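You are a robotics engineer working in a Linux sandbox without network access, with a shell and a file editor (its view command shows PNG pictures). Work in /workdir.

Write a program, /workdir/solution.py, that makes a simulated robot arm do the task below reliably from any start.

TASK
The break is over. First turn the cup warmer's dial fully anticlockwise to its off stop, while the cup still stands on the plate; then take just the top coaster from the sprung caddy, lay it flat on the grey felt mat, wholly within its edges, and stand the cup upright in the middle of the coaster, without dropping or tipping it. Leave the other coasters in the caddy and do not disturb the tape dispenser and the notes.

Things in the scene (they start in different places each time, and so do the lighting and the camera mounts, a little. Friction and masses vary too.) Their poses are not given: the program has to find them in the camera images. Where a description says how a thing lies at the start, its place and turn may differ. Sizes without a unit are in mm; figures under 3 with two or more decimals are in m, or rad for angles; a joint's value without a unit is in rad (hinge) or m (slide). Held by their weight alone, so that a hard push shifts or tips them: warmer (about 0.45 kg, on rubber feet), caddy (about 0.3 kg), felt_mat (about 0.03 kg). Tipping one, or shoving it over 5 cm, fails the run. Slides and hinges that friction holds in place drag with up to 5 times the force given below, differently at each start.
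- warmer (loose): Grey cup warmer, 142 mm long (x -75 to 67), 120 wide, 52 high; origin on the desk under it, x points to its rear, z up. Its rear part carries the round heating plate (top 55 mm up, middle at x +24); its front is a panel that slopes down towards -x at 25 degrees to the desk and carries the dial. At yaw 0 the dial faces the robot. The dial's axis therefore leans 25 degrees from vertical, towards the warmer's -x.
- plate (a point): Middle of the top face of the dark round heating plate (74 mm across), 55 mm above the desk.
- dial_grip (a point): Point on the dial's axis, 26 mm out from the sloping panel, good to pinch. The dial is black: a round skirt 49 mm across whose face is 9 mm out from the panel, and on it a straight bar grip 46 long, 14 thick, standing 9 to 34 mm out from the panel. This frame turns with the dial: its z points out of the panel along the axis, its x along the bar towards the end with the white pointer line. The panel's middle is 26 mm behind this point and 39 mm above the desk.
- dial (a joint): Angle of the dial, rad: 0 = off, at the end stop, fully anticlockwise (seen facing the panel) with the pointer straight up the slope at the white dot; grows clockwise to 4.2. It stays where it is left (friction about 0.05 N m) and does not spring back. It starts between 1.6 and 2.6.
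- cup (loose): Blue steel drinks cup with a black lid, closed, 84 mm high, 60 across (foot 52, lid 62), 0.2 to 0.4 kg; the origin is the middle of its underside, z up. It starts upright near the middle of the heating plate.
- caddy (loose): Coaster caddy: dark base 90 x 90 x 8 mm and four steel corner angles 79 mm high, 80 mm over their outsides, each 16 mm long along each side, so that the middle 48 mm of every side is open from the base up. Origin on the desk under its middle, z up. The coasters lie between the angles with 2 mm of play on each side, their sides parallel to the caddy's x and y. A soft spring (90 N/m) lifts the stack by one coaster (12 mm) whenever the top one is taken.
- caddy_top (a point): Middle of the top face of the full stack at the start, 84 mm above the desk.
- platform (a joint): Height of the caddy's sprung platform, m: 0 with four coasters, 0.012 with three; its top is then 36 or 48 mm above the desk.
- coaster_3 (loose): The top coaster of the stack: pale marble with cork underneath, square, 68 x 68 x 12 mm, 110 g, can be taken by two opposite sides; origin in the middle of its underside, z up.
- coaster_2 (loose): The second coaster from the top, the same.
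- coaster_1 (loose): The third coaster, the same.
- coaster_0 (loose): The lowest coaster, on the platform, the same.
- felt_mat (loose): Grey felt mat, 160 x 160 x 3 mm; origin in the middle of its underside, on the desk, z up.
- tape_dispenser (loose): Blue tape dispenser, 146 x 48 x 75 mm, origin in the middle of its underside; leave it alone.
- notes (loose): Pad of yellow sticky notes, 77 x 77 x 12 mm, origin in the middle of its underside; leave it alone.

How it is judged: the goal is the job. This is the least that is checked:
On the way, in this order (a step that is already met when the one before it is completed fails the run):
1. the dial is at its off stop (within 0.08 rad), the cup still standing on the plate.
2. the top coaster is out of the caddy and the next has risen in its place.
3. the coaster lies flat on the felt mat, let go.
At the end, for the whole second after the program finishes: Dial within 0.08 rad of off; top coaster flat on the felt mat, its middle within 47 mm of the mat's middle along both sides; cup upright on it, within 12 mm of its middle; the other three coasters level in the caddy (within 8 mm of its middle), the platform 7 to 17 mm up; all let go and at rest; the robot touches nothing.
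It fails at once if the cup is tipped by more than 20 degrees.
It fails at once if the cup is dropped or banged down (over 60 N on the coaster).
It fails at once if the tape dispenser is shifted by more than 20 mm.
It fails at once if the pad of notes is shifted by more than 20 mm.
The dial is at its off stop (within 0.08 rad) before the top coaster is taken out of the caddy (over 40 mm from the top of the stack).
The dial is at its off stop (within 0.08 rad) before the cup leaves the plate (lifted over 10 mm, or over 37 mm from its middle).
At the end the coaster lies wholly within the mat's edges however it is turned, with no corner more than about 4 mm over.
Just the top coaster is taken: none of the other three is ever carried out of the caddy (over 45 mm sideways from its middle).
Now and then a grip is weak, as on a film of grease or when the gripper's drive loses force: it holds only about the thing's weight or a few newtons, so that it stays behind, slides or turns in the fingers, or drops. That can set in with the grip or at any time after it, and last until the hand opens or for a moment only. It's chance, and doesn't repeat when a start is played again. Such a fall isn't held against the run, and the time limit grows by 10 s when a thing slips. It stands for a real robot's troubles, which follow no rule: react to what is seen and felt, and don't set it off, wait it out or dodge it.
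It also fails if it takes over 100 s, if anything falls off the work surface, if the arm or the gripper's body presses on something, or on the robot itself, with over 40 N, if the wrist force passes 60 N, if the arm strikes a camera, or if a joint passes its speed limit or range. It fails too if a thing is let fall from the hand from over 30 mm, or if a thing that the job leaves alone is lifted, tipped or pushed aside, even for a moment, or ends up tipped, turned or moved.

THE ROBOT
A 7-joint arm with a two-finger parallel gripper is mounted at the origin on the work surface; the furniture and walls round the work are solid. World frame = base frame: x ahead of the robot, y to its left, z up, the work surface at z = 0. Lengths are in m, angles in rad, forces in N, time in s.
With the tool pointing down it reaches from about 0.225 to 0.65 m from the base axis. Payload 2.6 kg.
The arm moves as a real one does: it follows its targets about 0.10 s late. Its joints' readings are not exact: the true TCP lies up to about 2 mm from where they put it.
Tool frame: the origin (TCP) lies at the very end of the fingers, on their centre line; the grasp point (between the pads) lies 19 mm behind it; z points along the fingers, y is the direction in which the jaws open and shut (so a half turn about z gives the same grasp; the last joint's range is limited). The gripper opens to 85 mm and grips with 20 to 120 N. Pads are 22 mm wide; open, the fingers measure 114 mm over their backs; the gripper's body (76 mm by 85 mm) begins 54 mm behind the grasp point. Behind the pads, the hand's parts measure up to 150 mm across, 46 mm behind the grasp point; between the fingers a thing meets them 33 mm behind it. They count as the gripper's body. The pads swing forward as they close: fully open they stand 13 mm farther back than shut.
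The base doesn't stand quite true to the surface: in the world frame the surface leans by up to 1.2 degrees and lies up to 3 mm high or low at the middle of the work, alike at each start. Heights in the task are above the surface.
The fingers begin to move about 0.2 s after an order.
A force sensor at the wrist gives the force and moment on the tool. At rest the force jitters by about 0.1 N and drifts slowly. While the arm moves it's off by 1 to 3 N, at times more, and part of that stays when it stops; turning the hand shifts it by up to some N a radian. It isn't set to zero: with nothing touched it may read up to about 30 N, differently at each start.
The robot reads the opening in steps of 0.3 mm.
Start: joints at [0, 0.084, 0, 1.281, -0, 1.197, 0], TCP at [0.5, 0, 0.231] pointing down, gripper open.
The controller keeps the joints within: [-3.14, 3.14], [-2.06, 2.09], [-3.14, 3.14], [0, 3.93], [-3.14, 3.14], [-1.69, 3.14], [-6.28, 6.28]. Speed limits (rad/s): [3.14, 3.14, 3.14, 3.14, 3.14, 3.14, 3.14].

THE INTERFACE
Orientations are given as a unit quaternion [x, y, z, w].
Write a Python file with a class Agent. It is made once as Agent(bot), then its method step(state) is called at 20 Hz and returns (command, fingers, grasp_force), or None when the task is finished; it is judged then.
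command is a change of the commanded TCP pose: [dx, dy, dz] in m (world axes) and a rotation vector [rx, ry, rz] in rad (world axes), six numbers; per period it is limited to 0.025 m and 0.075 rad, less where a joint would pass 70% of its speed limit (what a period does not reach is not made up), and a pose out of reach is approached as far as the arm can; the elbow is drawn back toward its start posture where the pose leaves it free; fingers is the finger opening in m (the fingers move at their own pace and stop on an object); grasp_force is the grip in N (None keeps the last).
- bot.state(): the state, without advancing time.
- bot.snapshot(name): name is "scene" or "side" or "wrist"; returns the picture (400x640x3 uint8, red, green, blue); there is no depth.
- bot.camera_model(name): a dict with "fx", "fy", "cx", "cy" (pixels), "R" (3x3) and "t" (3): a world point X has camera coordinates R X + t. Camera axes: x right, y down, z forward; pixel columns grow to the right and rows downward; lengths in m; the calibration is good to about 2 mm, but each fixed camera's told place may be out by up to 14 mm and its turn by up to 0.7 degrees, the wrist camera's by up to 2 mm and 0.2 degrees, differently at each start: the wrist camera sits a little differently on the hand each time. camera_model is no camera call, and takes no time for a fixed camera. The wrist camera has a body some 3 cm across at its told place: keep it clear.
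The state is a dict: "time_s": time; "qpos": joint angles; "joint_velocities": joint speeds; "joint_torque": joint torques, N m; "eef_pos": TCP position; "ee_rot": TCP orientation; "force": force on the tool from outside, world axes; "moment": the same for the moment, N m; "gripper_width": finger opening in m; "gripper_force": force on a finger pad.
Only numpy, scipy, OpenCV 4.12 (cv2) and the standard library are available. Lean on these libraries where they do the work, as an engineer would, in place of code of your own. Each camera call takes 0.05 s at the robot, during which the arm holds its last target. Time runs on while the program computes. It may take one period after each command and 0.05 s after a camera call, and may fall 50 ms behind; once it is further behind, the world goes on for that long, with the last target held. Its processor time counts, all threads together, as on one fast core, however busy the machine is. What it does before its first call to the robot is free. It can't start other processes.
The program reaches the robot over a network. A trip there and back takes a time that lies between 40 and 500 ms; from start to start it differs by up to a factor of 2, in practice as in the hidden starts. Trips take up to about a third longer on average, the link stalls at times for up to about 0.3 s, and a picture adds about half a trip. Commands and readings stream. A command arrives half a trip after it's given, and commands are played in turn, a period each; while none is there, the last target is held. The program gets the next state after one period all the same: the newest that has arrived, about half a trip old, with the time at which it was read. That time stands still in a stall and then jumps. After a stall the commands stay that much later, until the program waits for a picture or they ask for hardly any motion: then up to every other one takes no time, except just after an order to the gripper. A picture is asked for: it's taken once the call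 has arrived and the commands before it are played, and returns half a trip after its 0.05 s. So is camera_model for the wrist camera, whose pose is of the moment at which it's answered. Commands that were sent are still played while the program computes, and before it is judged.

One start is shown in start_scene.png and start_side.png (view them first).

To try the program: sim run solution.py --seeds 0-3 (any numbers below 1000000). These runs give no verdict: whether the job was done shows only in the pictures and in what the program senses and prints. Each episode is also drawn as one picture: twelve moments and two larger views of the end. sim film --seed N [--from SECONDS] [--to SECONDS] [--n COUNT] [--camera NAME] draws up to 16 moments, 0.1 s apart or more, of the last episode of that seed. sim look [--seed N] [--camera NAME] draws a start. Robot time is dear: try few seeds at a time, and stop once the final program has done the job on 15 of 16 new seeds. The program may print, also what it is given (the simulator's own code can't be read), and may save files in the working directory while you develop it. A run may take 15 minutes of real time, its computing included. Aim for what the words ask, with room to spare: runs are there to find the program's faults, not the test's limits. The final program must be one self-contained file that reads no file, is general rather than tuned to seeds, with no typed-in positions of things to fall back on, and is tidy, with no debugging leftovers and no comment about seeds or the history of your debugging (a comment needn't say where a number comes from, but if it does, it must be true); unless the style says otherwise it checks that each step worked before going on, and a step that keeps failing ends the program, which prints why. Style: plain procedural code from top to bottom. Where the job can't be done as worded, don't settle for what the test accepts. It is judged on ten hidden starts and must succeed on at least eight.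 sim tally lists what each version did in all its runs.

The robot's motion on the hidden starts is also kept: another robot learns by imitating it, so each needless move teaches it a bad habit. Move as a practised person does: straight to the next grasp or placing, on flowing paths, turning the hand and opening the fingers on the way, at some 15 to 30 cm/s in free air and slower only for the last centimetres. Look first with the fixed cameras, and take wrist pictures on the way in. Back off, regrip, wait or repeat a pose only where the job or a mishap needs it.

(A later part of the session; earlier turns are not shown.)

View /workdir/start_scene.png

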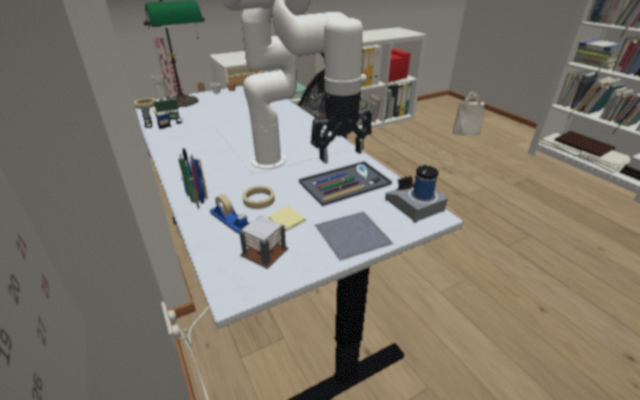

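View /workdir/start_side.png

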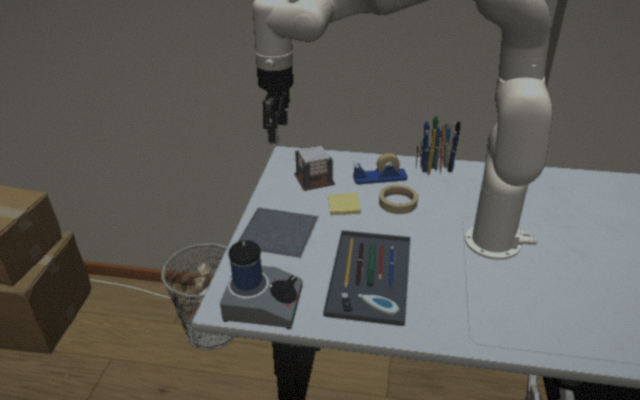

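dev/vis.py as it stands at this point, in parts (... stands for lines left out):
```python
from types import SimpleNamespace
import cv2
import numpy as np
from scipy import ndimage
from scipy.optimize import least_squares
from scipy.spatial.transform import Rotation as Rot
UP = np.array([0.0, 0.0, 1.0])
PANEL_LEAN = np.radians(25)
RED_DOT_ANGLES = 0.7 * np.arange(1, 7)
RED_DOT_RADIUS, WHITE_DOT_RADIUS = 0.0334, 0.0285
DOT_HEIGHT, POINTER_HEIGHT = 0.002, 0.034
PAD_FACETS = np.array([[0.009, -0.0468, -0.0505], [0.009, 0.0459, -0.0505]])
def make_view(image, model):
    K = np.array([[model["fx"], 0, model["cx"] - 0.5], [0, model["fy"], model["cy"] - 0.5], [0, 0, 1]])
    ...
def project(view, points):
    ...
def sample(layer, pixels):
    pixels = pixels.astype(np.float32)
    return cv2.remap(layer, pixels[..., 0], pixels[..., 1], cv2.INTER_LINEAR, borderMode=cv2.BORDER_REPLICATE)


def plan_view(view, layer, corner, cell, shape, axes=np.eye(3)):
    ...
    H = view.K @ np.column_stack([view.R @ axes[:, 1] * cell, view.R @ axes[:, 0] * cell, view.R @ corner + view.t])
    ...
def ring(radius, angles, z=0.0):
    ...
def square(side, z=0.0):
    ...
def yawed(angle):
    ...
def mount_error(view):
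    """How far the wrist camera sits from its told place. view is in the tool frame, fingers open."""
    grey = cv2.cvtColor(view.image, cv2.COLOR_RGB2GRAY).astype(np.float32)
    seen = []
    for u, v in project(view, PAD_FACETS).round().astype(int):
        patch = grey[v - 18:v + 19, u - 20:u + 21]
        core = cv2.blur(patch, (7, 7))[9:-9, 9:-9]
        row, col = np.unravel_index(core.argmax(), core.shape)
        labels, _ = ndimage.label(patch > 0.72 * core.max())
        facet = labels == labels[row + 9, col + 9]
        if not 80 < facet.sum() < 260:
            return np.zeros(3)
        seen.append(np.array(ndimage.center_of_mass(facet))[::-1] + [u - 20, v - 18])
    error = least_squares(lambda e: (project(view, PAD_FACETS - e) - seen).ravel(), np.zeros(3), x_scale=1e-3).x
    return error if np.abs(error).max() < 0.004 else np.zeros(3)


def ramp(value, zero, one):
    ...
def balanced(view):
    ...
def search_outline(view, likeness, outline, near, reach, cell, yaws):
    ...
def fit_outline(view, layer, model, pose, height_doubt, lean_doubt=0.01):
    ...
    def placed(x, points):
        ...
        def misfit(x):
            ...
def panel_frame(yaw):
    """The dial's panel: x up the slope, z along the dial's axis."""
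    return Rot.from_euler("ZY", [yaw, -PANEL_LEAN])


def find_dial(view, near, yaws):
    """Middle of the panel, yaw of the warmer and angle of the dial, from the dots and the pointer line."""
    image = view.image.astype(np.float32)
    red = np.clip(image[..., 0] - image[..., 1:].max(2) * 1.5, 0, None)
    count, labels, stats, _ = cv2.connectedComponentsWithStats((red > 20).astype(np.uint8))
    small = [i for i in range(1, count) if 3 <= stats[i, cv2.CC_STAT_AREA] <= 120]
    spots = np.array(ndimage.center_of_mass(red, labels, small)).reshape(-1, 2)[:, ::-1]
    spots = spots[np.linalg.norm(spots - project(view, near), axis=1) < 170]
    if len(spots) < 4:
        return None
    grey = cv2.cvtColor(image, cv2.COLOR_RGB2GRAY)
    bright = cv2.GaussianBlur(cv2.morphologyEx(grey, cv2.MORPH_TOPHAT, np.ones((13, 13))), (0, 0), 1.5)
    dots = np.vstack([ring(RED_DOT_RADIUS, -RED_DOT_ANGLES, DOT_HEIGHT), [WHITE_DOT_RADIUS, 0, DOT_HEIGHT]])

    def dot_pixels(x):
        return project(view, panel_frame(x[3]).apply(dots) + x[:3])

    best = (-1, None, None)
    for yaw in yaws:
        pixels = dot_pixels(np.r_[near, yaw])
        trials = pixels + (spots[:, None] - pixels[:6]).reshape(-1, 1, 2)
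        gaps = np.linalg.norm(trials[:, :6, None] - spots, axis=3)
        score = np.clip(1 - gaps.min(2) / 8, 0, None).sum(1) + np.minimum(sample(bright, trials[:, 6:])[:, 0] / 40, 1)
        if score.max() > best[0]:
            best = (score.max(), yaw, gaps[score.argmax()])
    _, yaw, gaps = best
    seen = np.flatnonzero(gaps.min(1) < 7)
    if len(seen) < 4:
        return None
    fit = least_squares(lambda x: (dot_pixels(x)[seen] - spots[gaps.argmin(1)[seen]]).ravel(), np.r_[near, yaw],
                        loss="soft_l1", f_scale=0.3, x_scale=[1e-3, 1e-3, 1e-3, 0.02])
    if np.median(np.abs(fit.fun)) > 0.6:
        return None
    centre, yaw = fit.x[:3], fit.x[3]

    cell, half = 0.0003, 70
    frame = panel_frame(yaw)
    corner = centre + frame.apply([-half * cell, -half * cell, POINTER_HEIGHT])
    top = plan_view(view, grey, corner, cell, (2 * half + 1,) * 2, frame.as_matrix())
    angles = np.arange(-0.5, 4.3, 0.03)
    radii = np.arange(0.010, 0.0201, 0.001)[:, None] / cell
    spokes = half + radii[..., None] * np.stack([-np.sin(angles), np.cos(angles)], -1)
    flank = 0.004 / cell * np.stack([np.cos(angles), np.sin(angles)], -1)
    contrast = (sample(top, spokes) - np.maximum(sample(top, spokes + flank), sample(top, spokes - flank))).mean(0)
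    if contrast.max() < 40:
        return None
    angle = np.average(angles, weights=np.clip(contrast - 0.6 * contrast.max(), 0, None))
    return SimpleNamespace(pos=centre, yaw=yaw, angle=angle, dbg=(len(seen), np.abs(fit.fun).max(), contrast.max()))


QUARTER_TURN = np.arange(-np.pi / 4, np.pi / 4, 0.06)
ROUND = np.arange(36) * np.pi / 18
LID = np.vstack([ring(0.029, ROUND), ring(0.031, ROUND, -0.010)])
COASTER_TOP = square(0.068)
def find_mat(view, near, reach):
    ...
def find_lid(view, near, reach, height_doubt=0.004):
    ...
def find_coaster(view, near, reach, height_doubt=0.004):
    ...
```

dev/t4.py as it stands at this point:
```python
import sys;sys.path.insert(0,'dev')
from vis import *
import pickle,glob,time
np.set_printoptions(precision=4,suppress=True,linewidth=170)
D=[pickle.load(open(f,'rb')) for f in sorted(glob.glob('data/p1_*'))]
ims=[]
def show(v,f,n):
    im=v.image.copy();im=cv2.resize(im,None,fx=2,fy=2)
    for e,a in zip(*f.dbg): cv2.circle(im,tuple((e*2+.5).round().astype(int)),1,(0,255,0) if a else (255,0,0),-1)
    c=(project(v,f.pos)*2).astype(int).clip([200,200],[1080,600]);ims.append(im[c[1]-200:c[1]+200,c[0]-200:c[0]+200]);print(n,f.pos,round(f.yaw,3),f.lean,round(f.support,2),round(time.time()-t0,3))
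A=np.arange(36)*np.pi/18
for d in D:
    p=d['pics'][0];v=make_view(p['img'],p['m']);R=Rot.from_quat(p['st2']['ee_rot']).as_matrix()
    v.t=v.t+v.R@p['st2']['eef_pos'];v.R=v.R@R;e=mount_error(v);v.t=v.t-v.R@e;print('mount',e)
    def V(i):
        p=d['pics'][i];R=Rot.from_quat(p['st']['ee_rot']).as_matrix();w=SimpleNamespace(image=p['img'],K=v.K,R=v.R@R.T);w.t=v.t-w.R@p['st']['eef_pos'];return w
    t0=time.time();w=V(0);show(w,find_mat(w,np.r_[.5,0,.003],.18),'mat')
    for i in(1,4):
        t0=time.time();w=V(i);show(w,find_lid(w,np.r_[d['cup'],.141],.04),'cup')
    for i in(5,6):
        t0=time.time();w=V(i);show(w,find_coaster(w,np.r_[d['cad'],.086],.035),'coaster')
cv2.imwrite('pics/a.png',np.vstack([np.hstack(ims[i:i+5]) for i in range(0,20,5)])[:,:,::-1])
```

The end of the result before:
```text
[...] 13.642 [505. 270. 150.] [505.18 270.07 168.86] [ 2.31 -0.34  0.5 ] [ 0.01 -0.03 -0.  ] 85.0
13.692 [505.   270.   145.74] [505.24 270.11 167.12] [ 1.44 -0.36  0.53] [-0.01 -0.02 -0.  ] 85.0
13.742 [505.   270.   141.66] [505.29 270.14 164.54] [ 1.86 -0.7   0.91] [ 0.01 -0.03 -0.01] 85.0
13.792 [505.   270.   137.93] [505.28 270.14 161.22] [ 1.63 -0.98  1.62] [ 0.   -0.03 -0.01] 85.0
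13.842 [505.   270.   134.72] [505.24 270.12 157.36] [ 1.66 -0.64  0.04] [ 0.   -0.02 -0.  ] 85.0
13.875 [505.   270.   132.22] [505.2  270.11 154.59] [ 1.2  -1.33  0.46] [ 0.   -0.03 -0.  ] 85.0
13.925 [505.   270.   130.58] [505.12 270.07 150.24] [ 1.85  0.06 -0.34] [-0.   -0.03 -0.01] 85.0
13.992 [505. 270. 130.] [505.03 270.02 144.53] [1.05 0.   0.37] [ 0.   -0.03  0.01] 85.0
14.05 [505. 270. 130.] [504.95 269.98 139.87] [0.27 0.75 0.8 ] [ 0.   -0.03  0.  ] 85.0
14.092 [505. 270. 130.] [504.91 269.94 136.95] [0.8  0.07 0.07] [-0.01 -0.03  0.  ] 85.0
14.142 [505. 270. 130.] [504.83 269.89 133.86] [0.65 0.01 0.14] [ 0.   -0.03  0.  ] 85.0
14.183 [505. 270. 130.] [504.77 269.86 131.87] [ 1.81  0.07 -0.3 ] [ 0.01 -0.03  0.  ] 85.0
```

```bash
cd /workdir; cat > solution.py <<'E'
"""Turn the cup warmer off, lay the top coaster on the felt mat and stand the cup on it.

The fixed cameras tell roughly where things are, and a wrist picture on the way in tells exactly.
The job is one generator, do_job, that yields a command per period. Lengths are in m, angles in rad.
"""
from types import SimpleNamespace

import cv2
import numpy as np
from scipy import ndimage
from scipy.interpolate import BSpline
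from scipy.optimize import least_squares
from scipy.spatial.transform import Rotation as Rot

PERIOD = 0.05
SPEED, TURN_SPEED, ACCELERATION = 0.27, 1.4, 0.9
CREEP_SPEED = 0.008
TRIES = 4

UP = np.array([0.0, 0.0, 1.0])
HAND_DOWN = Rot.from_quat([1, 0, 0, 0])
OPEN = 0.085
# Middles of the bright facets at the back of the open pads, in the tool frame.
PAD_FACETS = np.array([[0.009, -0.0468, -0.0505], [0.009, 0.0459, -0.0505]])

PANEL_LEAN, PANEL_HEIGHT, PANEL_TO_PLATE, PLATE_HEIGHT = np.radians(25), 0.039, 0.071, 0.055
RED_DOT_ANGLES = 0.7 * np.arange(1, 7)
RED_DOT_RADIUS, WHITE_DOT_RADIUS, DOT_HEIGHT, POINTER_HEIGHT = 0.0334, 0.0285, 0.002, 0.034
BAR_WIDTH, DIAL_OPENING, DIAL_TIP_HEIGHT, DIAL_FORCE = 0.014, 0.036, 0.016, 50
COASTER_SIDE, COASTER_HEIGHT, STACK_HEIGHT, COASTER_BITE, COASTER_FORCE = 0.068, 0.012, 0.084, 0.008, 30
CUP_HEIGHT, LID_WIDTH, CUP_BITE, CUP_FORCE = 0.084, 0.062, 0.033, 25
MAT_SIDE, MAT_HEIGHT = 0.160, 0.003


class GiveUp(Exception):
    """A step keeps failing."""


# ---------------------------------------------------------------- geometry

def ring(radius, angles, z=0.0):
    return np.stack([radius * np.cos(angles), radius * np.sin(angles), np.full(np.shape(angles), z)], -1)


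def circle(diameter, z=0.0):
    return ring(diameter / 2, np.arange(36) * np.pi / 18, z)


def square(side, z=0.0):
    return ring(side / np.sqrt(2), np.pi / 4 + np.pi / 2 * np.arange(4), z)


def prism(corners, low, high):
    return np.array([[x, y, z] for x, y, *_ in corners for z in (low, high)])


def yawed(angle):
    return Rot.from_rotvec(angle * UP)


def panel_frame(yaw):
    """The dial's panel: x up the slope, z along the dial's axis."""
    return Rot.from_euler("ZY", [yaw, -PANEL_LEAN])


def flat_distance(a, b):
    return np.linalg.norm((a - b)[..., :2], axis=-1)


def at_height(point, z):
    return np.r_[point[:2], z]


def ramp(value, zero, one):
    return np.clip((value - zero) / (one - zero), 0, 1)


def tip_setback(opening):
    """How far the fingertips stand behind the TCP: they swing on a link, 13 mm back when fully open."""
    return 0.0572 - np.sqrt(0.0575 ** 2 - (opening / 2 - 0.0055) ** 2)


# ---------------------------------------------------------------- pictures

def make_view(image, model):
    K = np.array([[model["fx"], 0, model["cx"] - 0.5], [0, model["fy"], model["cy"] - 0.5], [0, 0, 1]])
    return SimpleNamespace(image=image, K=K, R=np.array(model["R"]), t=np.array(model["t"]))


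def project(view, points):
    p = (points @ view.R.T + view.t) @ view.K.T
    return p[..., :2] / p[..., 2:]


def sample(layer, pixels):
    pixels = pixels.astype(np.float32)
    return cv2.remap(layer, pixels[..., 0], pixels[..., 1], cv2.INTER_LINEAR, borderMode=cv2.BORDER_REPLICATE)


def plan_view(view, layer, middle, cell, half, axes=np.eye(3)):
    """Resample a picture on a plane, half cells each way from middle; rows run along x, columns along y."""
    corner = middle - half * cell * (axes[:, 0] + axes[:, 1])
    H = view.K @ np.column_stack([view.R @ axes[:, 1] * cell, view.R @ axes[:, 0] * cell, view.R @ corner + view.t])
    return cv2.warpPerspective(layer, H, (2 * half + 1,) * 2, flags=cv2.INTER_LINEAR | cv2.WARP_INVERSE_MAP)


def balanced(view):
    """Red, green and blue, scaled so that the darkest parts are near 0 and the white desk is 1."""
    pixels = view.image[::4, ::4].reshape(-1, 3).astype(np.float32)
    level = pixels.min(1)
    dark, light = np.percentile(level, [2, 95])
    black = 0.8 * pixels[level <= dark].mean(0)
    white = np.median(pixels[level > 0.82 * light], axis=0)
    return cv2.split((view.image - black) / (white - black))


def search_outline(view, likeness, outline, near, reach, cell, yaws):
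    """The pose near a point at which a level outline is best filled with likeness and not surrounded by it."""
    half, span = int(np.linalg.norm(outline[:, :2], axis=1).max() / cell) + 5, int(reach / cell)
    plan = plan_view(view, likeness, near, cell, span + half)
    best = SimpleNamespace(score=-np.inf)
    for yaw in yaws:
        inside = np.zeros((2 * half + 1,) * 2, np.float32)
        corners = (yawed(yaw).apply(outline)[:, 1::-1] / cell + half) * 16
        cv2.fillConvexPoly(inside, corners.round().astype(np.int32), 1, cv2.LINE_8, 4)
        band = cv2.dilate(inside, cv2.getStructuringElement(cv2.MORPH_ELLIPSE, (7, 7))) - inside
        score = cv2.matchTemplate(plan, 3 * inside / inside.sum() - band / band.sum(), cv2.TM_CCORR) - 2
        peak = np.unravel_index(score.argmax(), score.shape)
        if score[peak] > best.score:
            best = SimpleNamespace(pos=near + cell * np.r_[np.array(peak) - span, 0], yaw=yaw, score=score[peak])
    return best


def silhouette(view, parts, screens):
    """Points on the joint outline of convex parts that no screen hides, and the outward normals in the picture."""
    hulls = [part[cv2.convexHull(project(view, part).astype(np.float32), returnPoints=False)[:, 0]]
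             for part in parts + screens]
    polygons = [project(view, hull).astype(np.float32) for hull in hulls]
    points, normals = [], []
    for hull, polygon in zip(hulls[:len(parts)], polygons):
        for a, b, side in zip(hull, np.roll(hull, -1, 0), np.roll(polygon, -1, 0) - polygon):
            length = np.linalg.norm(side)
            count = int(length / 4)
            for point in a + np.outer((np.arange(count) + 0.5) / max(count, 1), b - a):
                u, v = project(view, point)
                in_picture = 5 < u < view.image.shape[1] - 5 and 5 < v < view.image.shape[0] - 5
                if in_picture and all(p is polygon or cv2.pointPolygonTest(p, (u, v), True) < -2 for p in polygons):
                    points.append(point)
                    normals.append([side[1] / length, -side[0] / length])
    return np.array(points), np.array(normals)


def fit_outline(view, layer, parts, pos, yaw, height_doubt, screens=()):
    """Refine the pose of a thing that is darker in layer than its surroundings; support is the share that fits."""
    x = start = np.r_[pos, yaw]
    doubt = np.array([0.05, 0.05, height_doubt, 0.3])
    for reach in (8, 4, 2.5):
        turn = yawed(x[3])
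        points, outward = silhouette(view, *([turn.apply(p) + x[:3] for p in group] for group in (parts, screens)))
        if len(points) < 20:
            return SimpleNamespace(pos=pos, yaw=yaw, support=0)
        pixels, points = project(view, points), turn.inv().apply(points - x[:3])
        offsets = np.arange(-reach - 1, reach + 1.1, 0.25)
        rays = pixels[:, None] + offsets[:, None] * outward[:, None]
        profile = np.mean([sample(layer, rays + k * outward[:, None, ::-1] * [1, -1]) for k in (-1, 0, 1)], axis=0)
        rise = 4 * ndimage.gaussian_filter1d(profile, 2.5, axis=1, order=1)
        nearest = (np.minimum(rise, 0.03) + 0.1 * rise - 0.015 * np.abs(offsets) / reach).argmax(1)
        rise *= np.abs(offsets - offsets[nearest, None]) < 1.1
        shift = offsets[rise.argmax(1)]
        found = (rise.max(1) > 0.015) & (np.abs(shift) <= reach)

        def misfit(x):
            return ((project(view, yawed(x[3]).apply(points) + x[:3]) - pixels) * outward).sum(1) - shift

        x = least_squares(lambda x: np.r_[misfit(x) * found, 0.5 * (x - start) / doubt], x, x_scale=doubt,
                          loss="soft_l1" if reach > 4 else "cauchy", f_scale=0.7, max_nfev=10).x
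    return SimpleNamespace(pos=x[:3], yaw=x[3], support=np.mean(found & (np.abs(misfit(x)) < 1.2)))


# ---------------------------------------------------------------- finding things

QUARTER_TURN = np.arange(-np.pi / 4, np.pi / 4, 0.06)


def find_cup_and_caddy(views):
    """Rough places on the desk, where both fixed cameras see the things' colours at the right heights."""
    middle, cell, half = np.array([0.42, 0.0, 0.0]), 0.005, 100
    cup_score = caddy_score = 1
    for view in views:
        red, green, blue = balanced(view)
        total = red + green + blue + 0.15
        bluish = ramp((blue - red) / total, 0.05, 0.13)
        dark = ramp(np.maximum(red, blue), 0.55, 0.35) * (1 - bluish)
        brown = ramp((red - green) / total, 0.07, 0.12) * ramp((green - blue) / total, 0, 0.02) * ramp(red, 0.8, 0.7)
        pale = ramp(green, 0.55, 0.75)

        def share(layer, z, width):
            return cv2.blur(plan_view(view, layer, middle + z * UP, cell, half), (int(width / cell),) * 2)

        cup = share(bluish, PLATE_HEIGHT + 0.037, 0.046) * share(dark, PLATE_HEIGHT + CUP_HEIGHT, 0.046)
        caddy = share(brown, 0.008, 0.096) * share(dark, 0.04, 0.096) * share(pale, STACK_HEIGHT, 0.056)
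        cup_score = cup_score * (cv2.GaussianBlur(cup, (0, 0), 3) + 1e-2)
        caddy_score = caddy_score * (cv2.GaussianBlur(caddy, (0, 0), 3) + 1e-3)
    return [middle + cell * np.r_[np.array(np.unravel_index(score.argmax(), score.shape)) - half, 0]
            for score in (cup_score, caddy_score)]


def mount_error(view):
    """How far the wrist camera sits from its told place, by the open pads. view is in the tool frame."""
    grey = cv2.cvtColor(view.image, cv2.COLOR_RGB2GRAY).astype(np.float32)
    seen = []
    for u, v in project(view, PAD_FACETS).round().astype(int):
        patch = grey[v - 18:v + 19, u - 20:u + 21]
        core = cv2.blur(patch, (7, 7))[9:-9, 9:-9]
        row, column = np.unravel_index(core.argmax(), core.shape)
        labels, _ = ndimage.label(patch > 0.72 * core.max())
        facet = labels == labels[row + 9, column + 9]
        if not 80 < facet.sum() < 260:
            return np.zeros(3)
        seen.append(np.array(ndimage.center_of_mass(facet))[::-1] + [u - 20, v - 18])
    error = least_squares(lambda e: (project(view, PAD_FACETS - e) - seen).ravel(), np.zeros(3), x_scale=1e-3).x
    return error if np.abs(error).max() < 0.004 else np.zeros(3)


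def find_mat(view, near, reach):
    """Middle of the mat's top and its yaw."""
    red, green, blue = balanced(view)
    grey = (red + green + blue) / 3
    smooth = cv2.blur(grey, (5, 5))
    weave = cv2.blur(np.minimum(np.abs(cv2.blur(grey, (2, 2)) - smooth), 0.03), (5, 5))
    tint = np.abs(cv2.blur(red - blue, (5, 5)))
    felt = ramp(smooth, 0.25, 0.35) * ramp(smooth, 0.92, 0.85) * ramp(tint, 0.15, 0.1) * ramp(weave, 0.003, 0.006)
    rough = search_outline(view, felt, square(MAT_SIDE), near, reach, 0.003, QUARTER_TURN)
    mat = fit_outline(view, grey, [square(MAT_SIDE)], rough.pos, rough.yaw, 0.005)
    return mat if mat.support > 0.6 else None


def find_dial(view, near, yaws):
    """Middle of the panel, yaw of the warmer and angle of the dial, from the dots and the pointer line."""
    image = view.image.astype(np.float32)
    red = np.clip(image[..., 0] - 1.5 * np.maximum(image[..., 1], image[..., 2]), 0, None)
    count, labels, stats, _ = cv2.connectedComponentsWithStats((red > 20).astype(np.uint8))
    small = [i for i in range(1, count) if 3 <= stats[i, cv2.CC_STAT_AREA] <= 250]
    spots = np.array(ndimage.center_of_mass(red, labels, small)).reshape(-1, 2)[:, ::-1]
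    spots = spots[np.linalg.norm(spots - project(view, near), axis=1) < 170]
    if len(spots) < 4:
        return None
    grey = cv2.cvtColor(image, cv2.COLOR_RGB2GRAY)
    bright = cv2.GaussianBlur(cv2.morphologyEx(grey, cv2.MORPH_TOPHAT, np.ones((13, 13))), (0, 0), 1.5)
    dots = np.vstack([ring(RED_DOT_RADIUS, -RED_DOT_ANGLES, DOT_HEIGHT), [WHITE_DOT_RADIUS, 0, DOT_HEIGHT]])

    def dot_pixels(x):
        return project(view, panel_frame(x[3]).apply(dots) + x[:3])

    # Try every spot as every red dot; the white dot tells which way round the ring lies.
    best = (-1, None, None)
    for yaw in yaws:
        pixels = dot_pixels(np.r_[near, yaw])
        trials = pixels + (spots[:, None] - pixels[:-1]).reshape(-1, 1, 2)
        gaps = np.linalg.norm(trials[:, :-1, None] - spots, axis=3)
        score = ramp(gaps.min(2), 8, 0).sum(1) + ramp(sample(bright, trials[:, -1:])[:, 0], 0, 40)
        if score.max() > best[0]:
            best = (score.max(), yaw, gaps[score.argmax()])
    _, yaw, gaps = best
    seen = np.flatnonzero(gaps.min(1) < 7)
    if len(seen) < 4:
        return None
    fit = least_squares(lambda x: (dot_pixels(x)[seen] - spots[gaps.argmin(1)[seen]]).ravel(), np.r_[near, yaw],
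                        loss="soft_l1", f_scale=0.3, x_scale=[1e-3, 1e-3, 1e-3, 0.02])
    middle, yaw = fit.x[:3], fit.x[3]

    # The pointer is the spoke on top of the bar that is brighter than both its flanks.
    cell, half, frame = 0.0003, 75, panel_frame(yaw)
    top = plan_view(view, grey, middle + frame.apply(POINTER_HEIGHT * UP), cell, half, frame.as_matrix())
    angles = np.arange(-0.6, 4.4, 0.03)
    radii = np.linspace(0.010, 0.020, 11)[:, None, None] / cell
    spokes = half + radii * np.column_stack([-np.sin(angles), np.cos(angles)])
    flank = 0.004 / cell * np.column_stack([np.cos(angles), np.sin(angles)])
    contrast = (sample(top, spokes) - np.maximum(sample(top, spokes + flank), sample(top, spokes - flank))).mean(0)
    if np.median(np.abs(fit.fun)) > 0.8 or contrast.max() < 40:
        return None
    angle = np.average(angles, weights=np.clip(contrast - 0.6 * contrast.max(), 0, None))
    return SimpleNamespace(pos=middle, yaw=yaw, angle=angle)


def find_lid(view, guesses, reach):
    """Middle of the top of the upright cup, near one of the guesses."""
    red, _, blue = balanced(view)
    level = np.maximum(red, blue)
    black = ramp(level, 0.45, 0.33) * ramp(blue - red, 0.1, 0.05)
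    shape = np.vstack([circle(LID_WIDTH - 0.004), circle(LID_WIDTH, -0.011)])
    fits = []
    for near in guesses:
        rough = search_outline(view, black, circle(LID_WIDTH), near - 0.005 * UP, reach, 0.0015, [0])
        fits.append(fit_outline(view, np.minimum(level, 0.6), [shape], rough.pos + 0.005 * UP, 0, 0.004))
    lid = max(fits, key=lambda fit: fit.support)
    return lid if lid.support > 0.6 else None


def pale_areas(grey):
    """Broad pale areas, without the thin stripes on the sides of the stack."""
    return ramp(cv2.morphologyEx(grey, cv2.MORPH_OPEN, cv2.getStructuringElement(cv2.MORPH_ELLIPSE, (7, 7))), 0.45, 0.7)


def find_caddy(view, near, reach):
    """Origin and yaw of the caddy: the stack's pale top tells where to fit its dark outline."""
    grey = sum(balanced(view)) / 3
    top = search_outline(view, pale_areas(grey), square(COASTER_SIDE), near + STACK_HEIGHT * UP, reach, 0.001,
                         QUARTER_TURN)
    post = prism(np.array([[40, 40], [24, 40], [24, 36], [36, 24], [40, 24]]) / 1000, 0.008, 0.079)
    parts = [prism(square(0.090), 0, 0.008)] + [yawed(k * np.pi / 2).apply(post) for k in range(4)]
    stack = prism(square(COASTER_SIDE + 0.003), 0.036, STACK_HEIGHT)
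    caddy = fit_outline(view, grey, parts, top.pos - STACK_HEIGHT * UP, top.yaw, 0.005, [stack])
    return caddy if caddy.support > 0.45 and top.score > 0.1 else None


def find_coaster(view, near, reach, mat):
    """Middle of the top, and yaw, of a lone coaster: paler than the mat and warmer in colour than the desk."""
    red, green, blue = balanced(view)
    grey = (red + green + blue) / 3
    warmth = cv2.blur(red - blue, (3, 3))
    on_mat = np.zeros_like(grey)
    corners = project(view, yawed(mat.yaw).apply(square(MAT_SIDE - 0.01)) + mat.pos)
    cv2.fillConvexPoly(on_mat, corners.round().astype(np.int32), 1)
    felt = np.percentile(grey[on_mat > 0], 45) if on_mat.sum() > 20000 else 0.6
    marble = np.where(on_mat > 0, ramp(cv2.medianBlur(grey, 5), felt + 0.05, felt + 0.15),
                      pale_areas(grey) * ramp(warmth, 0.015, 0.04) * ramp(warmth, 0.35, 0.25)).astype(np.float32)
    coaster = search_outline(view, marble, square(COASTER_SIDE), near, reach, 0.0015, QUARTER_TURN)
    return coaster if coaster.score > 0.3 else None


# ---------------------------------------------------------------- moving

def command(robot, pos, rot):
    change = np.r_[pos - robot.pos, (rot * robot.rot.inv()).as_rotvec()]
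    robot.pos, robot.rot = pos, rot
    return change, robot.fingers, robot.force


def hold(robot, periods):
    for _ in range(periods):
        yield command(robot, robot.pos, robot.rot)


def plan_path(robot, points, rot, turning, landing):
    """Poses, a period apart, on a smooth curve that is drawn toward the points and ends at the last.

    The hand turns to rot over the share turning of the way. landing is the speed at the end, if it ends gently.
    """
    points = np.array([robot.pos, *points])
    degree = min(2, len(points) - 1)
    knots = np.r_[[0] * degree, np.linspace(0, 1, len(points) - degree + 1), [1] * degree]
    grid = np.linspace(0, 1, 400)
    path = BSpline(knots, points, degree)(grid)
    steps = np.linalg.norm(np.diff(path, axis=0), axis=1) + 1e-9
    length = np.r_[0, np.cumsum(steps)]
    turn = (rot * robot.rot.inv()).as_rotvec()
    if steps.sum() > 0.005:
        turned = np.sin(ramp(length / length[-1], *turning) * np.pi / 2)
    else:
        turned = grid

    # Time for each piece at full speed, stretched for bends, the landing, speeding up and slowing down.
    least = np.hypot(steps / SPEED, np.diff(turned) * np.linalg.norm(turn) / TURN_SPEED)
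    bend = np.linalg.norm(np.gradient(np.diff(path, axis=0) / steps[:, None], axis=0), axis=1) / steps
    limit = np.sqrt(ACCELERATION / (bend + 1e-6))
    if landing:
        limit = np.minimum(limit, landing + 4 * (length[-1] - length[1:]))
    pace = np.minimum(1, limit * least / steps) if steps.sum() > 0.005 else np.ones_like(least)
    elapsed = np.cumsum(least) - least / 2
    gain = 2 * ACCELERATION / SPEED
    reachable = (pace ** 2 + gain * np.abs(elapsed[:, None] - elapsed)).min(1)
    pace = np.sqrt(np.minimum(reachable, gain * np.minimum(elapsed, least.sum() - elapsed)))
    times = np.r_[0, np.cumsum(least / pace)]
    ticks = np.linspace(0, times[-1], int(times[-1] / PERIOD) + 2)[1:]
    positions = np.column_stack([np.interp(ticks, times, axis) for axis in path.T])
    return zip(positions, Rot.from_rotvec(np.outer(np.interp(ticks, times, turned), turn)) * robot.rot)


def glide(robot, points, rot=None, turning=(0, 1), landing=None, stop=lambda: False):
    """Follow a smooth path. Returns False if stop() cut it short."""
    for pos, turned in plan_path(robot, points, robot.rot if rot is None else rot, turning, landing):
        if stop():
            return False
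        yield command(robot, pos, turned)
    return True


def look(robot):
    """A wrist picture, posed in the world, once the arm has caught up with its target."""
    yield from hold(robot, 3)
    image = robot.bot.snapshot("wrist")
    robot.state = robot.bot.state()
    pos, rot = np.array(robot.state["eef_pos"]), Rot.from_quat(robot.state["ee_rot"])
    if np.linalg.norm(pos - robot.pos) > 0.003 or (rot * robot.rot.inv()).magnitude() > 0.02:
        robot.pos, robot.rot = pos, rot
    R = robot.camera.R @ rot.as_matrix().T
    return SimpleNamespace(image=image, K=robot.camera.K, R=R, t=robot.camera.t - R @ pos)


def reach_in(robot, above, target, rot):
    """Come in to a grasp along the fingers. If they meet something, back out and return False."""
    rest = np.array(robot.state["force"])
    if (yield from glide(robot, [above, (above + target) / 2, target], rot, turning=(0, 0.65), landing=0.03,
                         stop=lambda: np.linalg.norm(robot.state["force"] - rest) > 10)):
        return True
    yield from glide(robot, [robot.pos - robot.rot.apply(0.03 * UP)])
    return False


def grip(robot, width, force):
    """Close the fingers; True if they stop on something of the given width."""
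    robot.fingers, robot.force = 0.0, force
    for _ in range(40):
        yield from hold(robot, 1)
        opening = robot.state["gripper_width"]
        if opening < width - 0.005 or (opening < width + 0.003 and robot.state["gripper_force"] > 0.5 * force):
            break
    return abs(robot.state["gripper_width"] - width) < 0.004


def let_go(robot, opening):
    """Open the fingers and wait until they are seen to have left the thing."""
    clear = min(robot.state["gripper_width"] + 0.003, opening - 0.002)
    robot.fingers = opening
    for _ in range(40):
        yield from hold(robot, 1)
        if robot.state["gripper_width"] > clear:
            return
    raise GiveUp("the fingers do not open")


def carry(robot, points, width):
    """Carry the held thing along a path that ends where it should touch down, and feel for that.

    Returns None when it is down, or the TCP's place at the moment the fingers were found empty.
    """
    loads = []

    def lost():
        return robot.state["gripper_width"] < width - 0.005

    def lost_or_down():
        loads.append(robot.state["force"][2])
        arriving = flat_distance(robot.pos, points[-1]) < 0.01 and len(loads) > 15
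        return lost() or (arriving and loads[-1] - np.median(loads[-15:]) > 4)

    if (yield from glide(robot, [*points[:-1], points[-1] + 0.002 * UP], landing=0.015, stop=lost_or_down)):
        while robot.pos[2] > points[-1][2] - 0.005 and not lost_or_down():
            yield command(robot, robot.pos - CREEP_SPEED * PERIOD * UP, robot.rot)
    if lost():
        return np.array(robot.state["eef_pos"])
    yield command(robot, at_height(robot.pos, min(robot.state["eef_pos"][2], robot.pos[2] + 0.02)), robot.rot)
    return None


# ---------------------------------------------------------------- the job

def survey(robot):
    """Look at the desk from the start pose and trim the wrist camera's mount."""
    bot = robot.bot
    fixed = [make_view(bot.snapshot(name), bot.camera_model(name)) for name in ("scene", "side")]
    wrist = make_view(bot.snapshot("wrist"), bot.camera_model("wrist"))
    robot.camera = SimpleNamespace(image=wrist.image, K=wrist.K, R=wrist.R @ robot.rot.as_matrix(),
                                   t=wrist.t + wrist.R @ robot.pos)
    shift = robot.camera.R @ mount_error(robot.camera)
    robot.camera.t, wrist.t = robot.camera.t - shift, wrist.t - shift
    cup, caddy = find_cup_and_caddy(fixed)
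    mat = find_mat(wrist, at_height(robot.pos, MAT_HEIGHT), 0.2)
    if mat is None:
        raise GiveUp("the felt mat is not to be seen")
    return cup, caddy, mat


def turn_dial_off(robot, cup):
    """Returns the dial's pose. The hand winds up clockwise on the way in and unwinds with the dial."""
    panel, near, yaws = panel_frame(0), cup + [-PANEL_TO_PLATE, 0, PANEL_HEIGHT], np.arange(-1.2, 1.2, 0.06)
    robot.fingers = DIAL_OPENING
    lookout = near + panel.apply(0.115 * UP)
    yield from glide(robot, [at_height(lookout, robot.pos[2] - 0.02), lookout], panel * yawed(-1.2) * HAND_DOWN)
    dial = find_dial((yield from look(robot)), near, yaws)
    for _ in range(TRIES):
        if dial is None:
            raise GiveUp("the dial is not to be seen")
        panel = panel_frame(dial.yaw)
        axis = panel.apply(UP)
        target = dial.pos + DIAL_TIP_HEIGHT * axis
        if (yield from reach_in(robot, target + 0.05 * axis, target, panel * yawed(-dial.angle) * HAND_DOWN)):
            if (yield from grip(robot, BAR_WIDTH, DIAL_FORCE)):
                yield from glide(robot, [target], panel * yawed(0.02) * HAND_DOWN)
            yield from let_go(robot, DIAL_OPENING)
        yield from glide(robot, [dial.pos + 0.09 * axis])
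        dial = find_dial((yield from look(robot)), dial.pos, dial.yaw + yaws / 4)
        if dial is not None and dial.angle < 0.05:
            return dial
    raise GiveUp("the dial does not go to its off stop")


def nearest_grasp(robot, yaw):
    """The hand pointing down, square to a thing with this yaw, with the least turn."""
    x_axis = robot.rot.apply([1, 0, 0])
    now = np.arctan2(x_axis[1], x_axis[0])
    return yawed(now + (yaw - now + np.pi / 4) % (np.pi / 2) - np.pi / 4) * HAND_DOWN


def lay_coaster(robot, caddy, mat):
    """Returns the middle of the coaster's top where it lies on the mat."""
    below_top = COASTER_BITE + tip_setback(COASTER_SIDE)
    lookout = caddy + (STACK_HEIGHT + 0.055) * UP
    robot.fingers = OPEN
    yield from glide(robot, [at_height((2 * robot.pos + lookout) / 3, 0.18), at_height(lookout, 0.17), lookout], HAND_DOWN)
    caddy = find_caddy((yield from look(robot)), caddy, 0.04)
    top = caddy.pos + STACK_HEIGHT * UP
    yield from reach_in(robot, top + 0.02 * UP, top - below_top * UP, nearest_grasp(robot, caddy.yaw))
    yield from grip(robot, COASTER_SIDE, COASTER_FORCE)
    laid = mat.pos + COASTER_HEIGHT * UP
    lifted = robot.pos + 0.032 * UP
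    target = laid - below_top * UP
    way = (target - lifted) * [1, 1, 0]
    lost = yield from carry(robot, [robot.pos + 0.015 * UP, lifted, lifted + 0.13 * way / np.linalg.norm(way),
                                    target + 0.04 * UP, target], COASTER_SIDE)
    print("lost", lost)
    yield from let_go(robot, OPEN)
    coaster = find_coaster((yield from look(robot)), laid, 0.03, mat)
    return coaster.pos


def stand_cup(robot, lid, coaster):
    below_top = CUP_BITE + tip_setback(LID_WIDTH)
    lookout = lid + 0.03 * UP
    yield from glide(robot, [at_height(robot.pos, lookout[2] - 0.03), at_height((robot.pos + lookout) / 2, lookout[2] + 0.015), lookout])
    lid = find_lid((yield from look(robot)), [lid], 0.025).pos
    yield from reach_in(robot, lid + 0.01 * UP, lid - below_top * UP, robot.rot)
    yield from grip(robot, LID_WIDTH, CUP_FORCE)
    target = coaster + (CUP_HEIGHT - below_top) * UP
    lifted = robot.pos + 0.035 * UP
    lost = yield from carry(robot, [robot.pos + 0.02 * UP, lifted, at_height(target, lifted[2]), target + 0.03 * UP, target], LID_WIDTH)
    print("lost", lost)
    yield from let_go(robot, OPEN)
    yield from glide(robot, [robot.pos + 0.075 * UP])
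    lid = find_lid((yield from look(robot)), [coaster + CUP_HEIGHT * UP], 0.025).pos
    print(lid - coaster)


def do_job(robot):
    robot.pos, robot.rot = np.array(robot.state["eef_pos"]), Rot.from_quat(robot.state["ee_rot"])
    cup, caddy, mat = survey(robot)
    dial = yield from turn_dial_off(robot, cup)
    coaster = yield from lay_coaster(robot, caddy, mat)
    lid = dial.pos + yawed(dial.yaw).apply([PANEL_TO_PLATE, 0, PLATE_HEIGHT + CUP_HEIGHT - PANEL_HEIGHT])
    yield from stand_cup(robot, lid, coaster)


class Agent:
    def __init__(self, bot):
        self.robot = SimpleNamespace(bot=bot, fingers=OPEN, force=COASTER_FORCE)
        self.job = do_job(self.robot)

    def step(self, state):
        self.robot.state = state
        try:
            return next(self.job, None)
        except GiveUp as reason:
            print("Stopped:", reason)
            return None
E
cat > dev/wrap.py <<'E'

# ---- dev logging
import pickle as _pk, time as _tm, traceback as _tb
np.set_printoptions(precision=4,suppress=True,linewidth=170)
_LOG=dict(steps=[],calls=[]);_R=[None]
def _w(name):
    f=globals()[name]
    def g(*a):
        t=_tm.process_time();r=f(*a)
        _LOG['calls'].append((name,a,r,_R[0].bot.state()['time_s']));print('%.2f'%_R[0].state['time_s'],name,str(r).replace('np.float64','').replace('np.float32','').replace('namespace','').replace('array',''),'%.0fms'%((_tm.process_time()-t)*1e3));return r
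    globals()[name]=g
for _n in [n for n in list(globals()) if n.startswith('find_') or n=='mount_error']:_w(_n)
_A=Agent
class Agent(_A):
    def step(s,st):
        _R[0]=s.robot
        try: r=_A.step(s,st)
        except Exception: _tb.print_exc();print(_tb.format_exc());r=None
        if r is not None:
            g=s.job;n=[]
            while g is not None: n.append(g.gi_code.co_name);g=g.gi_yieldfrom
            _LOG['steps'].append((st,s.robot.pos,s.robot.rot.as_quat(),r[1],'/'.join(n[1:])))
            r=_hook(s.robot,r,'/'.join(n[1:])) if '_hook' in globals() else r
        else:
            fn='/workdir/data/r_%d.pkl'%int(_tm.time()*1000);_pk.dump(_LOG,open(fn,'wb'));print(fn)
        return r
E
cat > dev/t6.py <<'E'
import sys;sys.path.insert(0,'.')
from solution import *
import pickle,glob,time
np.set_printoptions(precision=4,suppress=True,linewidth=170)
for f in sorted(glob.glob('data/p0_*')):
    d=pickle.load(open(f,'rb'));t0=time.time();print(find_cup_and_caddy([make_view(d[n],d[n+'_m']) for n in('scene','side')]),find_mat(make_view(d['wrist'],d['wrist_m']),np.r_[.5,0,.003],.2),time.time()-t0)
D=[pickle.load(open(f,'rb')) for f in sorted(glob.glob('data/p1_*'))]
for d in D:
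    p=d['pics'][0];v=make_view(p['img'],p['m']);R=Rot.from_quat(p['st2']['ee_rot']).as_matrix()
    v.t=v.t+v.R@p['st2']['eef_pos'];v.R=v.R@R;e=mount_error(v);v.t=v.t-v.R@e;print('mount',e)
    def V(i):
        p=d['pics'][i];R=Rot.from_quat(p['st']['ee_rot']).as_matrix();w=SimpleNamespace(image=p['img'],K=v.K,R=v.R@R.T);w.t=v.t-w.R@p['st']['eef_pos'];return w
    for i in(1,4): t0=time.time();print(find_lid(V(i),[np.r_[d['cup'],.141]],.04),time.time()-t0)
    for i in(5,6): t0=time.time();print(find_caddy(V(i),np.r_[d['cad'],0],.04),time.time()-t0)
r=SimpleNamespace(pos=np.r_[.5,0,.2],rot=HAND_DOWN)
for pts,rot,l in(([[.4,.2,.2],[.4,.2,.1]],yawed(1)*HAND_DOWN,.03),([r.pos],yawed(2)*HAND_DOWN,None)):
    t0=time.time();P=list(plan_path(r,pts,rot,(0,1),l));print(time.time()-t0,np.linalg.norm(np.diff([p for p,_ in P],axis=0),axis=1)/.05,np.array([(a[1]*b[1].inv()).magnitude() for a,b in zip(P,P[1:])]))
E
python3 dev/t6.py
```

```text
[array([ 0.56, -0.22,  0.  ]), array([0.46 , 0.285, 0.   ])] namespace(pos=array([0.4424, 0.0569, 0.0033]), yaw=np.float64(-0.16838119372202776), support=np.float64(1.0)) 0.0583341121673584
[array([ 0.54 , -0.165,  0.   ]), array([0.495, 0.25 , 0.   ])] namespace(pos=array([0.4484, 0.0348, 0.004 ]), yaw=np.float64(0.02754751512830756), support=np.float64(1.0)) 0.04974007606506348
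[array([ 0.53, -0.22,  0.  ]), array([0.485, 0.235, 0.   ])] namespace(pos=array([0.4748, 0.0411, 0.0044]), yaw=np.float64(-0.23983379907586802), support=np.float64(1.0)) 0.06375932693481445
[array([ 0.56 , -0.215,  0.   ]), array([0.505, 0.27 , 0.   ])] namespace(pos=array([0.5111, 0.0131, 0.0048]), yaw=np.float64(0.015669740327053032), support=np.float64(1.0)) 0.0563507080078125
[array([0.54, 0.13, 0.  ]), array([ 0.48 , -0.245,  0.   ])] namespace(pos=array([ 0.4985, -0.0417,  0.0017]), yaw=np.float64(-0.12770329299743843), support=np.float64(1.0)) 0.05485177040100098
[array([ 0.51, -0.18,  0.  ]), array([0.465, 0.28 , 0.   ])] namespace(pos=array([0.4698, 0.0699, 0.0018]), yaw=np.float64(-0.0008326052031097488), support=np.float64(1.0)) 0.05398154258728027
mount [-0.0015 -0.0005 -0.0009]
namespace(pos=array([0.5425, 0.1315, 0.1433]), yaw=np.float64(0.055192244754728406), support=np.float64(0.9358974358974359)) 0.02606797218322754
namespace(pos=array([0.5431, 0.1303, 0.1448]), yaw=np.float64(-0.024298627631783126), support=np.float64(0.7972972972972973)) 0.018419504165649414
namespace(pos=array([ 0.473 , -0.2566, -0.0031]), yaw=np.float64(-0.39683085910748256), support=np.float64(0.968421052631579)) 0.0574800968170166
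namespace(pos=array([ 0.4734, -0.2571, -0.0026]), yaw=np.float64(-0.39798352880877697), support=np.float64(0.9823008849557522)) 0.06061363220214844
mount [-0.0003 -0.0001  0.0008]
namespace(pos=array([ 0.5451, -0.205 ,  0.1395]), yaw=np.float64(0.046958297519060686), support=np.float64(0.9102564102564102)) 0.017744779586791992
namespace(pos=array([ 0.5443, -0.2064,  0.1411]), yaw=np.float64(0.03531067135698601), support=np.float64(0.7702702702702703)) 0.019207000732421875
namespace(pos=array([0.4961, 0.2759, 0.0025]), yaw=np.float64(0.1636551802715229), support=np.float64(1.0)) 0.05668449401855469
namespace(pos=array([0.4959, 0.2762, 0.003 ]), yaw=np.float64(0.16350060197401647), support=np.float64(0.9655172413793104)) 0.05978131294250488
mount [-0.0005  0.     -0.0016]
namespace(pos=array([ 0.5066, -0.1694,  0.1394]), yaw=np.float64(0.04708791763381443), support=np.float64(0.8974358974358975)) 0.01853632926940918
namespace(pos=array([ 0.5061, -0.1711,  0.1401]), yaw=np.float64(-0.01966792690630834), support=np.float64(0.7837837837837838)) 0.019595861434936523
namespace(pos=array([0.4757, 0.2719, 0.0031]), yaw=np.float64(-0.011852188492618983), support=np.float64(0.9662921348314607)) 0.05838203430175781
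namespace(pos=array([0.4756, 0.2722, 0.0034]), yaw=np.float64(-0.011974611047678054), support=np.float64(0.9487179487179487)) 0.05890846252441406
mount [-0.0002 -0.0006  0.0015]
namespace(pos=array([0.5061, 0.2434, 0.1442]), yaw=np.float64(0.036114873745319694), support=np.float64(0.9358974358974359)) 0.018015146255493164
namespace(pos=array([0.5065, 0.2421, 0.1444]), yaw=np.float64(0.0007897708012099252), support=np.float64(0.8108108108108109)) 0.019427776336669922
namespace(pos=array([ 0.4911, -0.2844, -0.0031]), yaw=np.float64(-0.3328732527503781), support=np.float64(0.9791666666666666)) 0.0576779842376709
namespace(pos=array([ 0.4915, -0.2851, -0.0028]), yaw=np.float64(-0.33395953326388456), support=np.float64(0.9557522123893806)) 0.06136059761047363
0.001504659652709961 [0.0549 0.0844 0.1139 0.1437 0.1722 0.1801 0.1813 0.1827 0.1845 0.1866 0.1891 0.1919 0.1951 0.1986 0.2026 0.2071 0.212  0.2174 0.2232 0.2294 0.2358 0.2424 0.2473 0.2218
 0.184  0.151  0.1239 0.1016 0.0833 0.0683 0.056  0.0459 0.0377 0.027 ] [0.016  0.0245 0.033  0.0415 0.0495 0.0513 0.051  0.0506 0.0502 0.0497 0.0491 0.0483 0.0474 0.0464 0.0453 0.0439 0.0423 0.0404 0.0382 0.0356 0.0327 0.0292 0.025  0.0183
 0.0121 0.0079 0.005  0.0032 0.0019 0.0012 0.0007 0.0003 0.0001 0.    ]
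0.0008137226104736328 [0. 0. 0. 0. 0. 0. 0. 0. 0. 0. 0. 0. 0. 0. 0. 0. 0. 0. 0. 0. 0. 0. 0. 0. 0. 0. 0. 0. 0. 0. 0. 0. 0. 0.] [0.0197 0.0307 0.0417 0.0528 0.0637 0.068  0.068  0.068  0.068  0.068  0.068  0.068  0.068  0.068  0.068  0.068  0.068  0.068  0.068  0.068  0.068  0.068  0.068  0.068
 0.068  0.068  0.068  0.068  0.0637 0.0528 0.0417 0.0307 0.0197 0.0092]
```

```bash
cd /workdir; cat > dev/t7.py <<'E'
import sys;sys.path.insert(0,'.')
from solution import *
import pickle,glob,time
np.set_printoptions(precision=1,suppress=True,linewidth=170)
D=[pickle.load(open(f,'rb')) for f in sorted(glob.glob('data/p1_*'))]
W=[]
for d in D:
    p=d['pics'][0];v=make_view(p['img'],p['m']);R=Rot.from_quat(p['st2']['ee_rot']).as_matrix()
    v.t=v.t+v.R@p['st2']['eef_pos'];v.R=v.R@R;e=mount_error(v);v.t=v.t-v.R@e
    def V(i):
        p=d['pics'][i];R=Rot.from_quat(p['st']['ee_rot']).as_matrix();w=SimpleNamespace(image=p['img'],K=v.K,R=v.R@R.T);w.t=v.t-w.R@p['st']['eef_pos'];return w
    for i in(1,4): w=V(i);r,_,b=balanced(w);W.append((w,np.minimum(np.maximum(r,b),.6),find_lid(w,[np.r_[d['cup'],.141]],.04).pos))
for top in(.057,.058,.059,.06):
  for mid in(.002,.004,.011):
   for h in(.010,.012):
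    F=[fit_outline(w,L,[np.vstack([circle(top),circle(.062,-min(mid,h)),circle(.062,-h)])],p,0,.02) for w,L,p in W]
    print(top,mid,h,np.array([f.pos[2]-.139-.011*f.pos[1] for f in F])*1000,np.mean([f.support for f in F]).round(2),np.mean([F[i].pos-F[i+1].pos for i in range(0,8,2)],0)*1000)
E
python3 dev/t7.py
```

```text
0.057 0.002 0.01 [ 1.1 -1.2  0.9 -1.3  0.6 -1.5  0.8 -2.1] 0.84 [1.2 1.9 2.4]
0.057 0.002 0.012 [ 0.1 -1.5 -0.1 -1.7 -0.5 -1.8 -0.1 -2.5] 0.89 [2.9 2.7 1.7]
0.057 0.004 0.01 [4.1 1.1 4.  1.1 3.9 1.  4.  0.1] 0.84 [-0.6  1.1  3.2]
0.057 0.004 0.012 [ 2.   0.8  2.   0.7  1.7  0.6  1.9 -0.2] 0.92 [1.6 2.1 1.5]
0.057 0.011 0.01 [5.5 5.8 5.1 6.  5.1 4.7 5.1 4.1] 0.84 [-2.1  0.5  0.1]
0.057 0.011 0.012 [2.9 5.9 2.9 5.8 2.6 4.6 2.7 3.5] 0.84 [ 0.5  1.6 -2.2]
0.058 0.002 0.01 [ 1.  -1.2  0.9 -1.3  0.6 -1.5  0.9 -2.1] 0.84 [1.2 1.9 2.4]
0.058 0.002 0.012 [ 0.1 -1.5 -0.1 -1.7 -0.5 -1.8 -0.  -2.5] 0.89 [2.9 2.6 1.8]
0.058 0.004 0.01 [3.3 1.1 2.9 1.1 2.8 1.  2.8 0.1] 0.9 [-0.1  1.3  2.1]
0.058 0.004 0.012 [ 1.1  0.8  1.2  0.7  0.7  0.6  1.  -0.2] 0.93 [2.1 2.3 0.5]
0.058 0.011 0.01 [3.9 4.5 3.8 4.5 3.4 3.4 3.5 2.6] 0.87 [-1.1  0.9 -0.1]
0.058 0.011 0.012 [1.7 4.2 1.6 4.2 1.3 2.8 1.6 2.2] 0.83 [ 1.3  1.9 -1.8]
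0.059 0.002 0.01 [ 1.4 -1.2  1.1 -1.3  1.  -1.5  1.2 -2.1] 0.89 [1.  1.8 2.7]
0.059 0.002 0.012 [-0.3 -1.5 -0.4 -1.7 -0.9 -1.8 -0.4 -2.5] 0.91 [3.  2.7 1.4]
0.059 0.004 0.01 [ 1.8  1.   1.8  0.9  1.3  0.7  1.7 -0.2] 0.92 [0.5 1.6 1. ]
0.059 0.004 0.012 [ 0.2  0.7  0.1  0.7 -0.3  0.3  0.  -0.6] 0.93 [ 2.5  2.5 -0.2]
0.059 0.011 0.01 [2.4 2.7 2.3 2.6 2.  1.8 2.2 1.3] 0.89 [-0.1  1.3  0.2]
0.059 0.011 0.012 [ 0.3  2.5  0.3  2.5 -0.3  1.2  0.2  0.7] 0.85 [ 2.2  2.4 -1.6]
0.06 0.002 0.01 [ 0.3 -1.2  0.1 -1.3 -0.1 -1.5  0.2 -2.1] 0.92 [1.5 2.1 1.7]
0.06 0.002 0.012 [-1.3 -1.5 -1.3 -1.7 -1.8 -1.8 -1.3 -2.5] 0.92 [3.5 2.9 0.5]
0.06 0.004 0.01 [ 0.7  0.2  0.6  0.1  0.1 -0.4  0.5 -1.1] 0.92 [1.2 1.9 0.8]
0.06 0.004 0.012 [-1.  -0.1 -1.  -0.1 -1.6 -0.7 -1.1 -1.5] 0.92 [ 3.2  2.8 -0.6]
0.06 0.011 0.01 [ 1.   1.   0.9  1.   0.5  0.2  0.7 -0.4] 0.91 [0.8 1.7 0.3]
0.06 0.011 0.012 [-1.   0.7 -1.   0.5 -1.6 -0.5 -1.1 -0.9] 0.86 [ 3.   2.7 -1.1]
```

```bash
cd /workdir; sed -i 's/circle(LID_WIDTH - 0.004), circle(LID_WIDTH, -0.011)/circle(LID_WIDTH - 0.002), circle(LID_WIDTH, -0.011)/' solution.py
cat > dev/run.sh <<'E'
#!/bin/bash
cd /workdir; cat solution.py $2 dev/wrap.py > dev/logged.py; sim run dev/logged.py --seeds $1
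E
chmod +x dev/run.sh; dev/run.sh 7-8
```

```text
seed 7: ran (25.09 s, 0.13 s of it while the program computed)
  peaks (forces smoothed over 0.04 s; joint_speed as a share of its limit): {'wrist_N': 15.15, 'joint_speed': 0.42}
  printed:
    0.00 mount_error [-0.0002  0.0006  0.0006] 6ms
    0.00 find_cup_and_caddy [([ 0.54, -0.25,  0.  ]), ([0.48, 0.3 , 0.  ])] 40ms
    0.00 find_mat (pos=([0.4852, 0.1111, 0.004 ]), yaw=(-0.10081234919686013), support=(1.0)) 37ms
    2.80 find_dial (pos=([ 0.4679, -0.2373,  0.0387]), yaw=(-0.1264862022650934), angle=(2.492581055982447)) 20ms
    8.38 find_dial (pos=([ 0.4674, -0.2366,  0.0378]), yaw=(-0.11450836758827496), angle=(0.015680771401976823)) 20ms
    11.07 find_caddy (pos=([0.4837, 0.2816, 0.0031]), yaw=(0.24540184094786932), support=(1.0)) 62ms
    lost None
    16.21 find_coaster (pos=([0.4837, 0.1111, 0.016 ]), yaw=(0.23460183660255263), score=(0.8941257)) 34ms
    18.58 find_lid (pos=([ 0.536 , -0.2475,  0.136 ]), yaw=(-0.029267592881636318), support=(0.8157894736842105)) 22ms
    lost None
    23.76 find_lid (pos=([0.4808, 0.1101, 0.0978]), yaw=(-0.014987369466959596), support=(0.9210526315789473)) 21ms
    [-0.0029 -0.001   0.0818]
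    /workdir/data/r_1799213924801.pkl
seed 8: ran (24.32 s, 0.12 s of it while the program computed)
  peaks (forces smoothed over 0.04 s; joint_speed as a share of its limit): {'wrist_N': 13.55, 'joint_speed': 0.7}
  printed:
    0.00 mount_error [0.0003 0.0008 0.0006] 4ms
    0.00 find_cup_and_caddy [([0.505, 0.13 , 0.   ]), ([ 0.53, -0.19,  0.  ])] 29ms
    0.00 find_mat (pos=([ 0.4935, -0.0279,  0.0031]), yaw=(-0.11610719608139375), support=(1.0)) 32ms
    2.90 find_dial (pos=([0.4309, 0.1392, 0.0422]), yaw=(0.1503297293845131), angle=(2.3368961590785173)) 24ms
    8.18 find_dial (pos=([0.4308, 0.1392, 0.0409]), yaw=(0.16163919424051), angle=(0.005710874787350826)) 20ms
    10.32 find_caddy (pos=([ 0.5195, -0.1815, -0.0017]), yaw=(0.2739787911279952), support=(1.0)) 64ms
    lost None
    15.59 find_coaster (pos=([ 0.4935, -0.0264,  0.0151]), yaw=(0.2946018366025527), score=(0.8267236)) 32ms
    17.49 find_lid (pos=([0.4982, 0.1498, 0.1396]), yaw=(-0.05185991037719005), support=(0.8289473684210527)) 20ms
    lost None
    22.97 find_lid (pos=([ 0.4923, -0.0267,  0.0961]), yaw=(-0.05681899350660434), support=(0.8947368421052632)) 22ms
    [-0.0012 -0.0003  0.081 ]
    /workdir/data/r_1799213913502.pkl
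seed 7 drawn, picture: /workdir/pics/film_12_7.png
seed 8 drawn, picture: /workdir/pics/film_12_8.png
2 run
```

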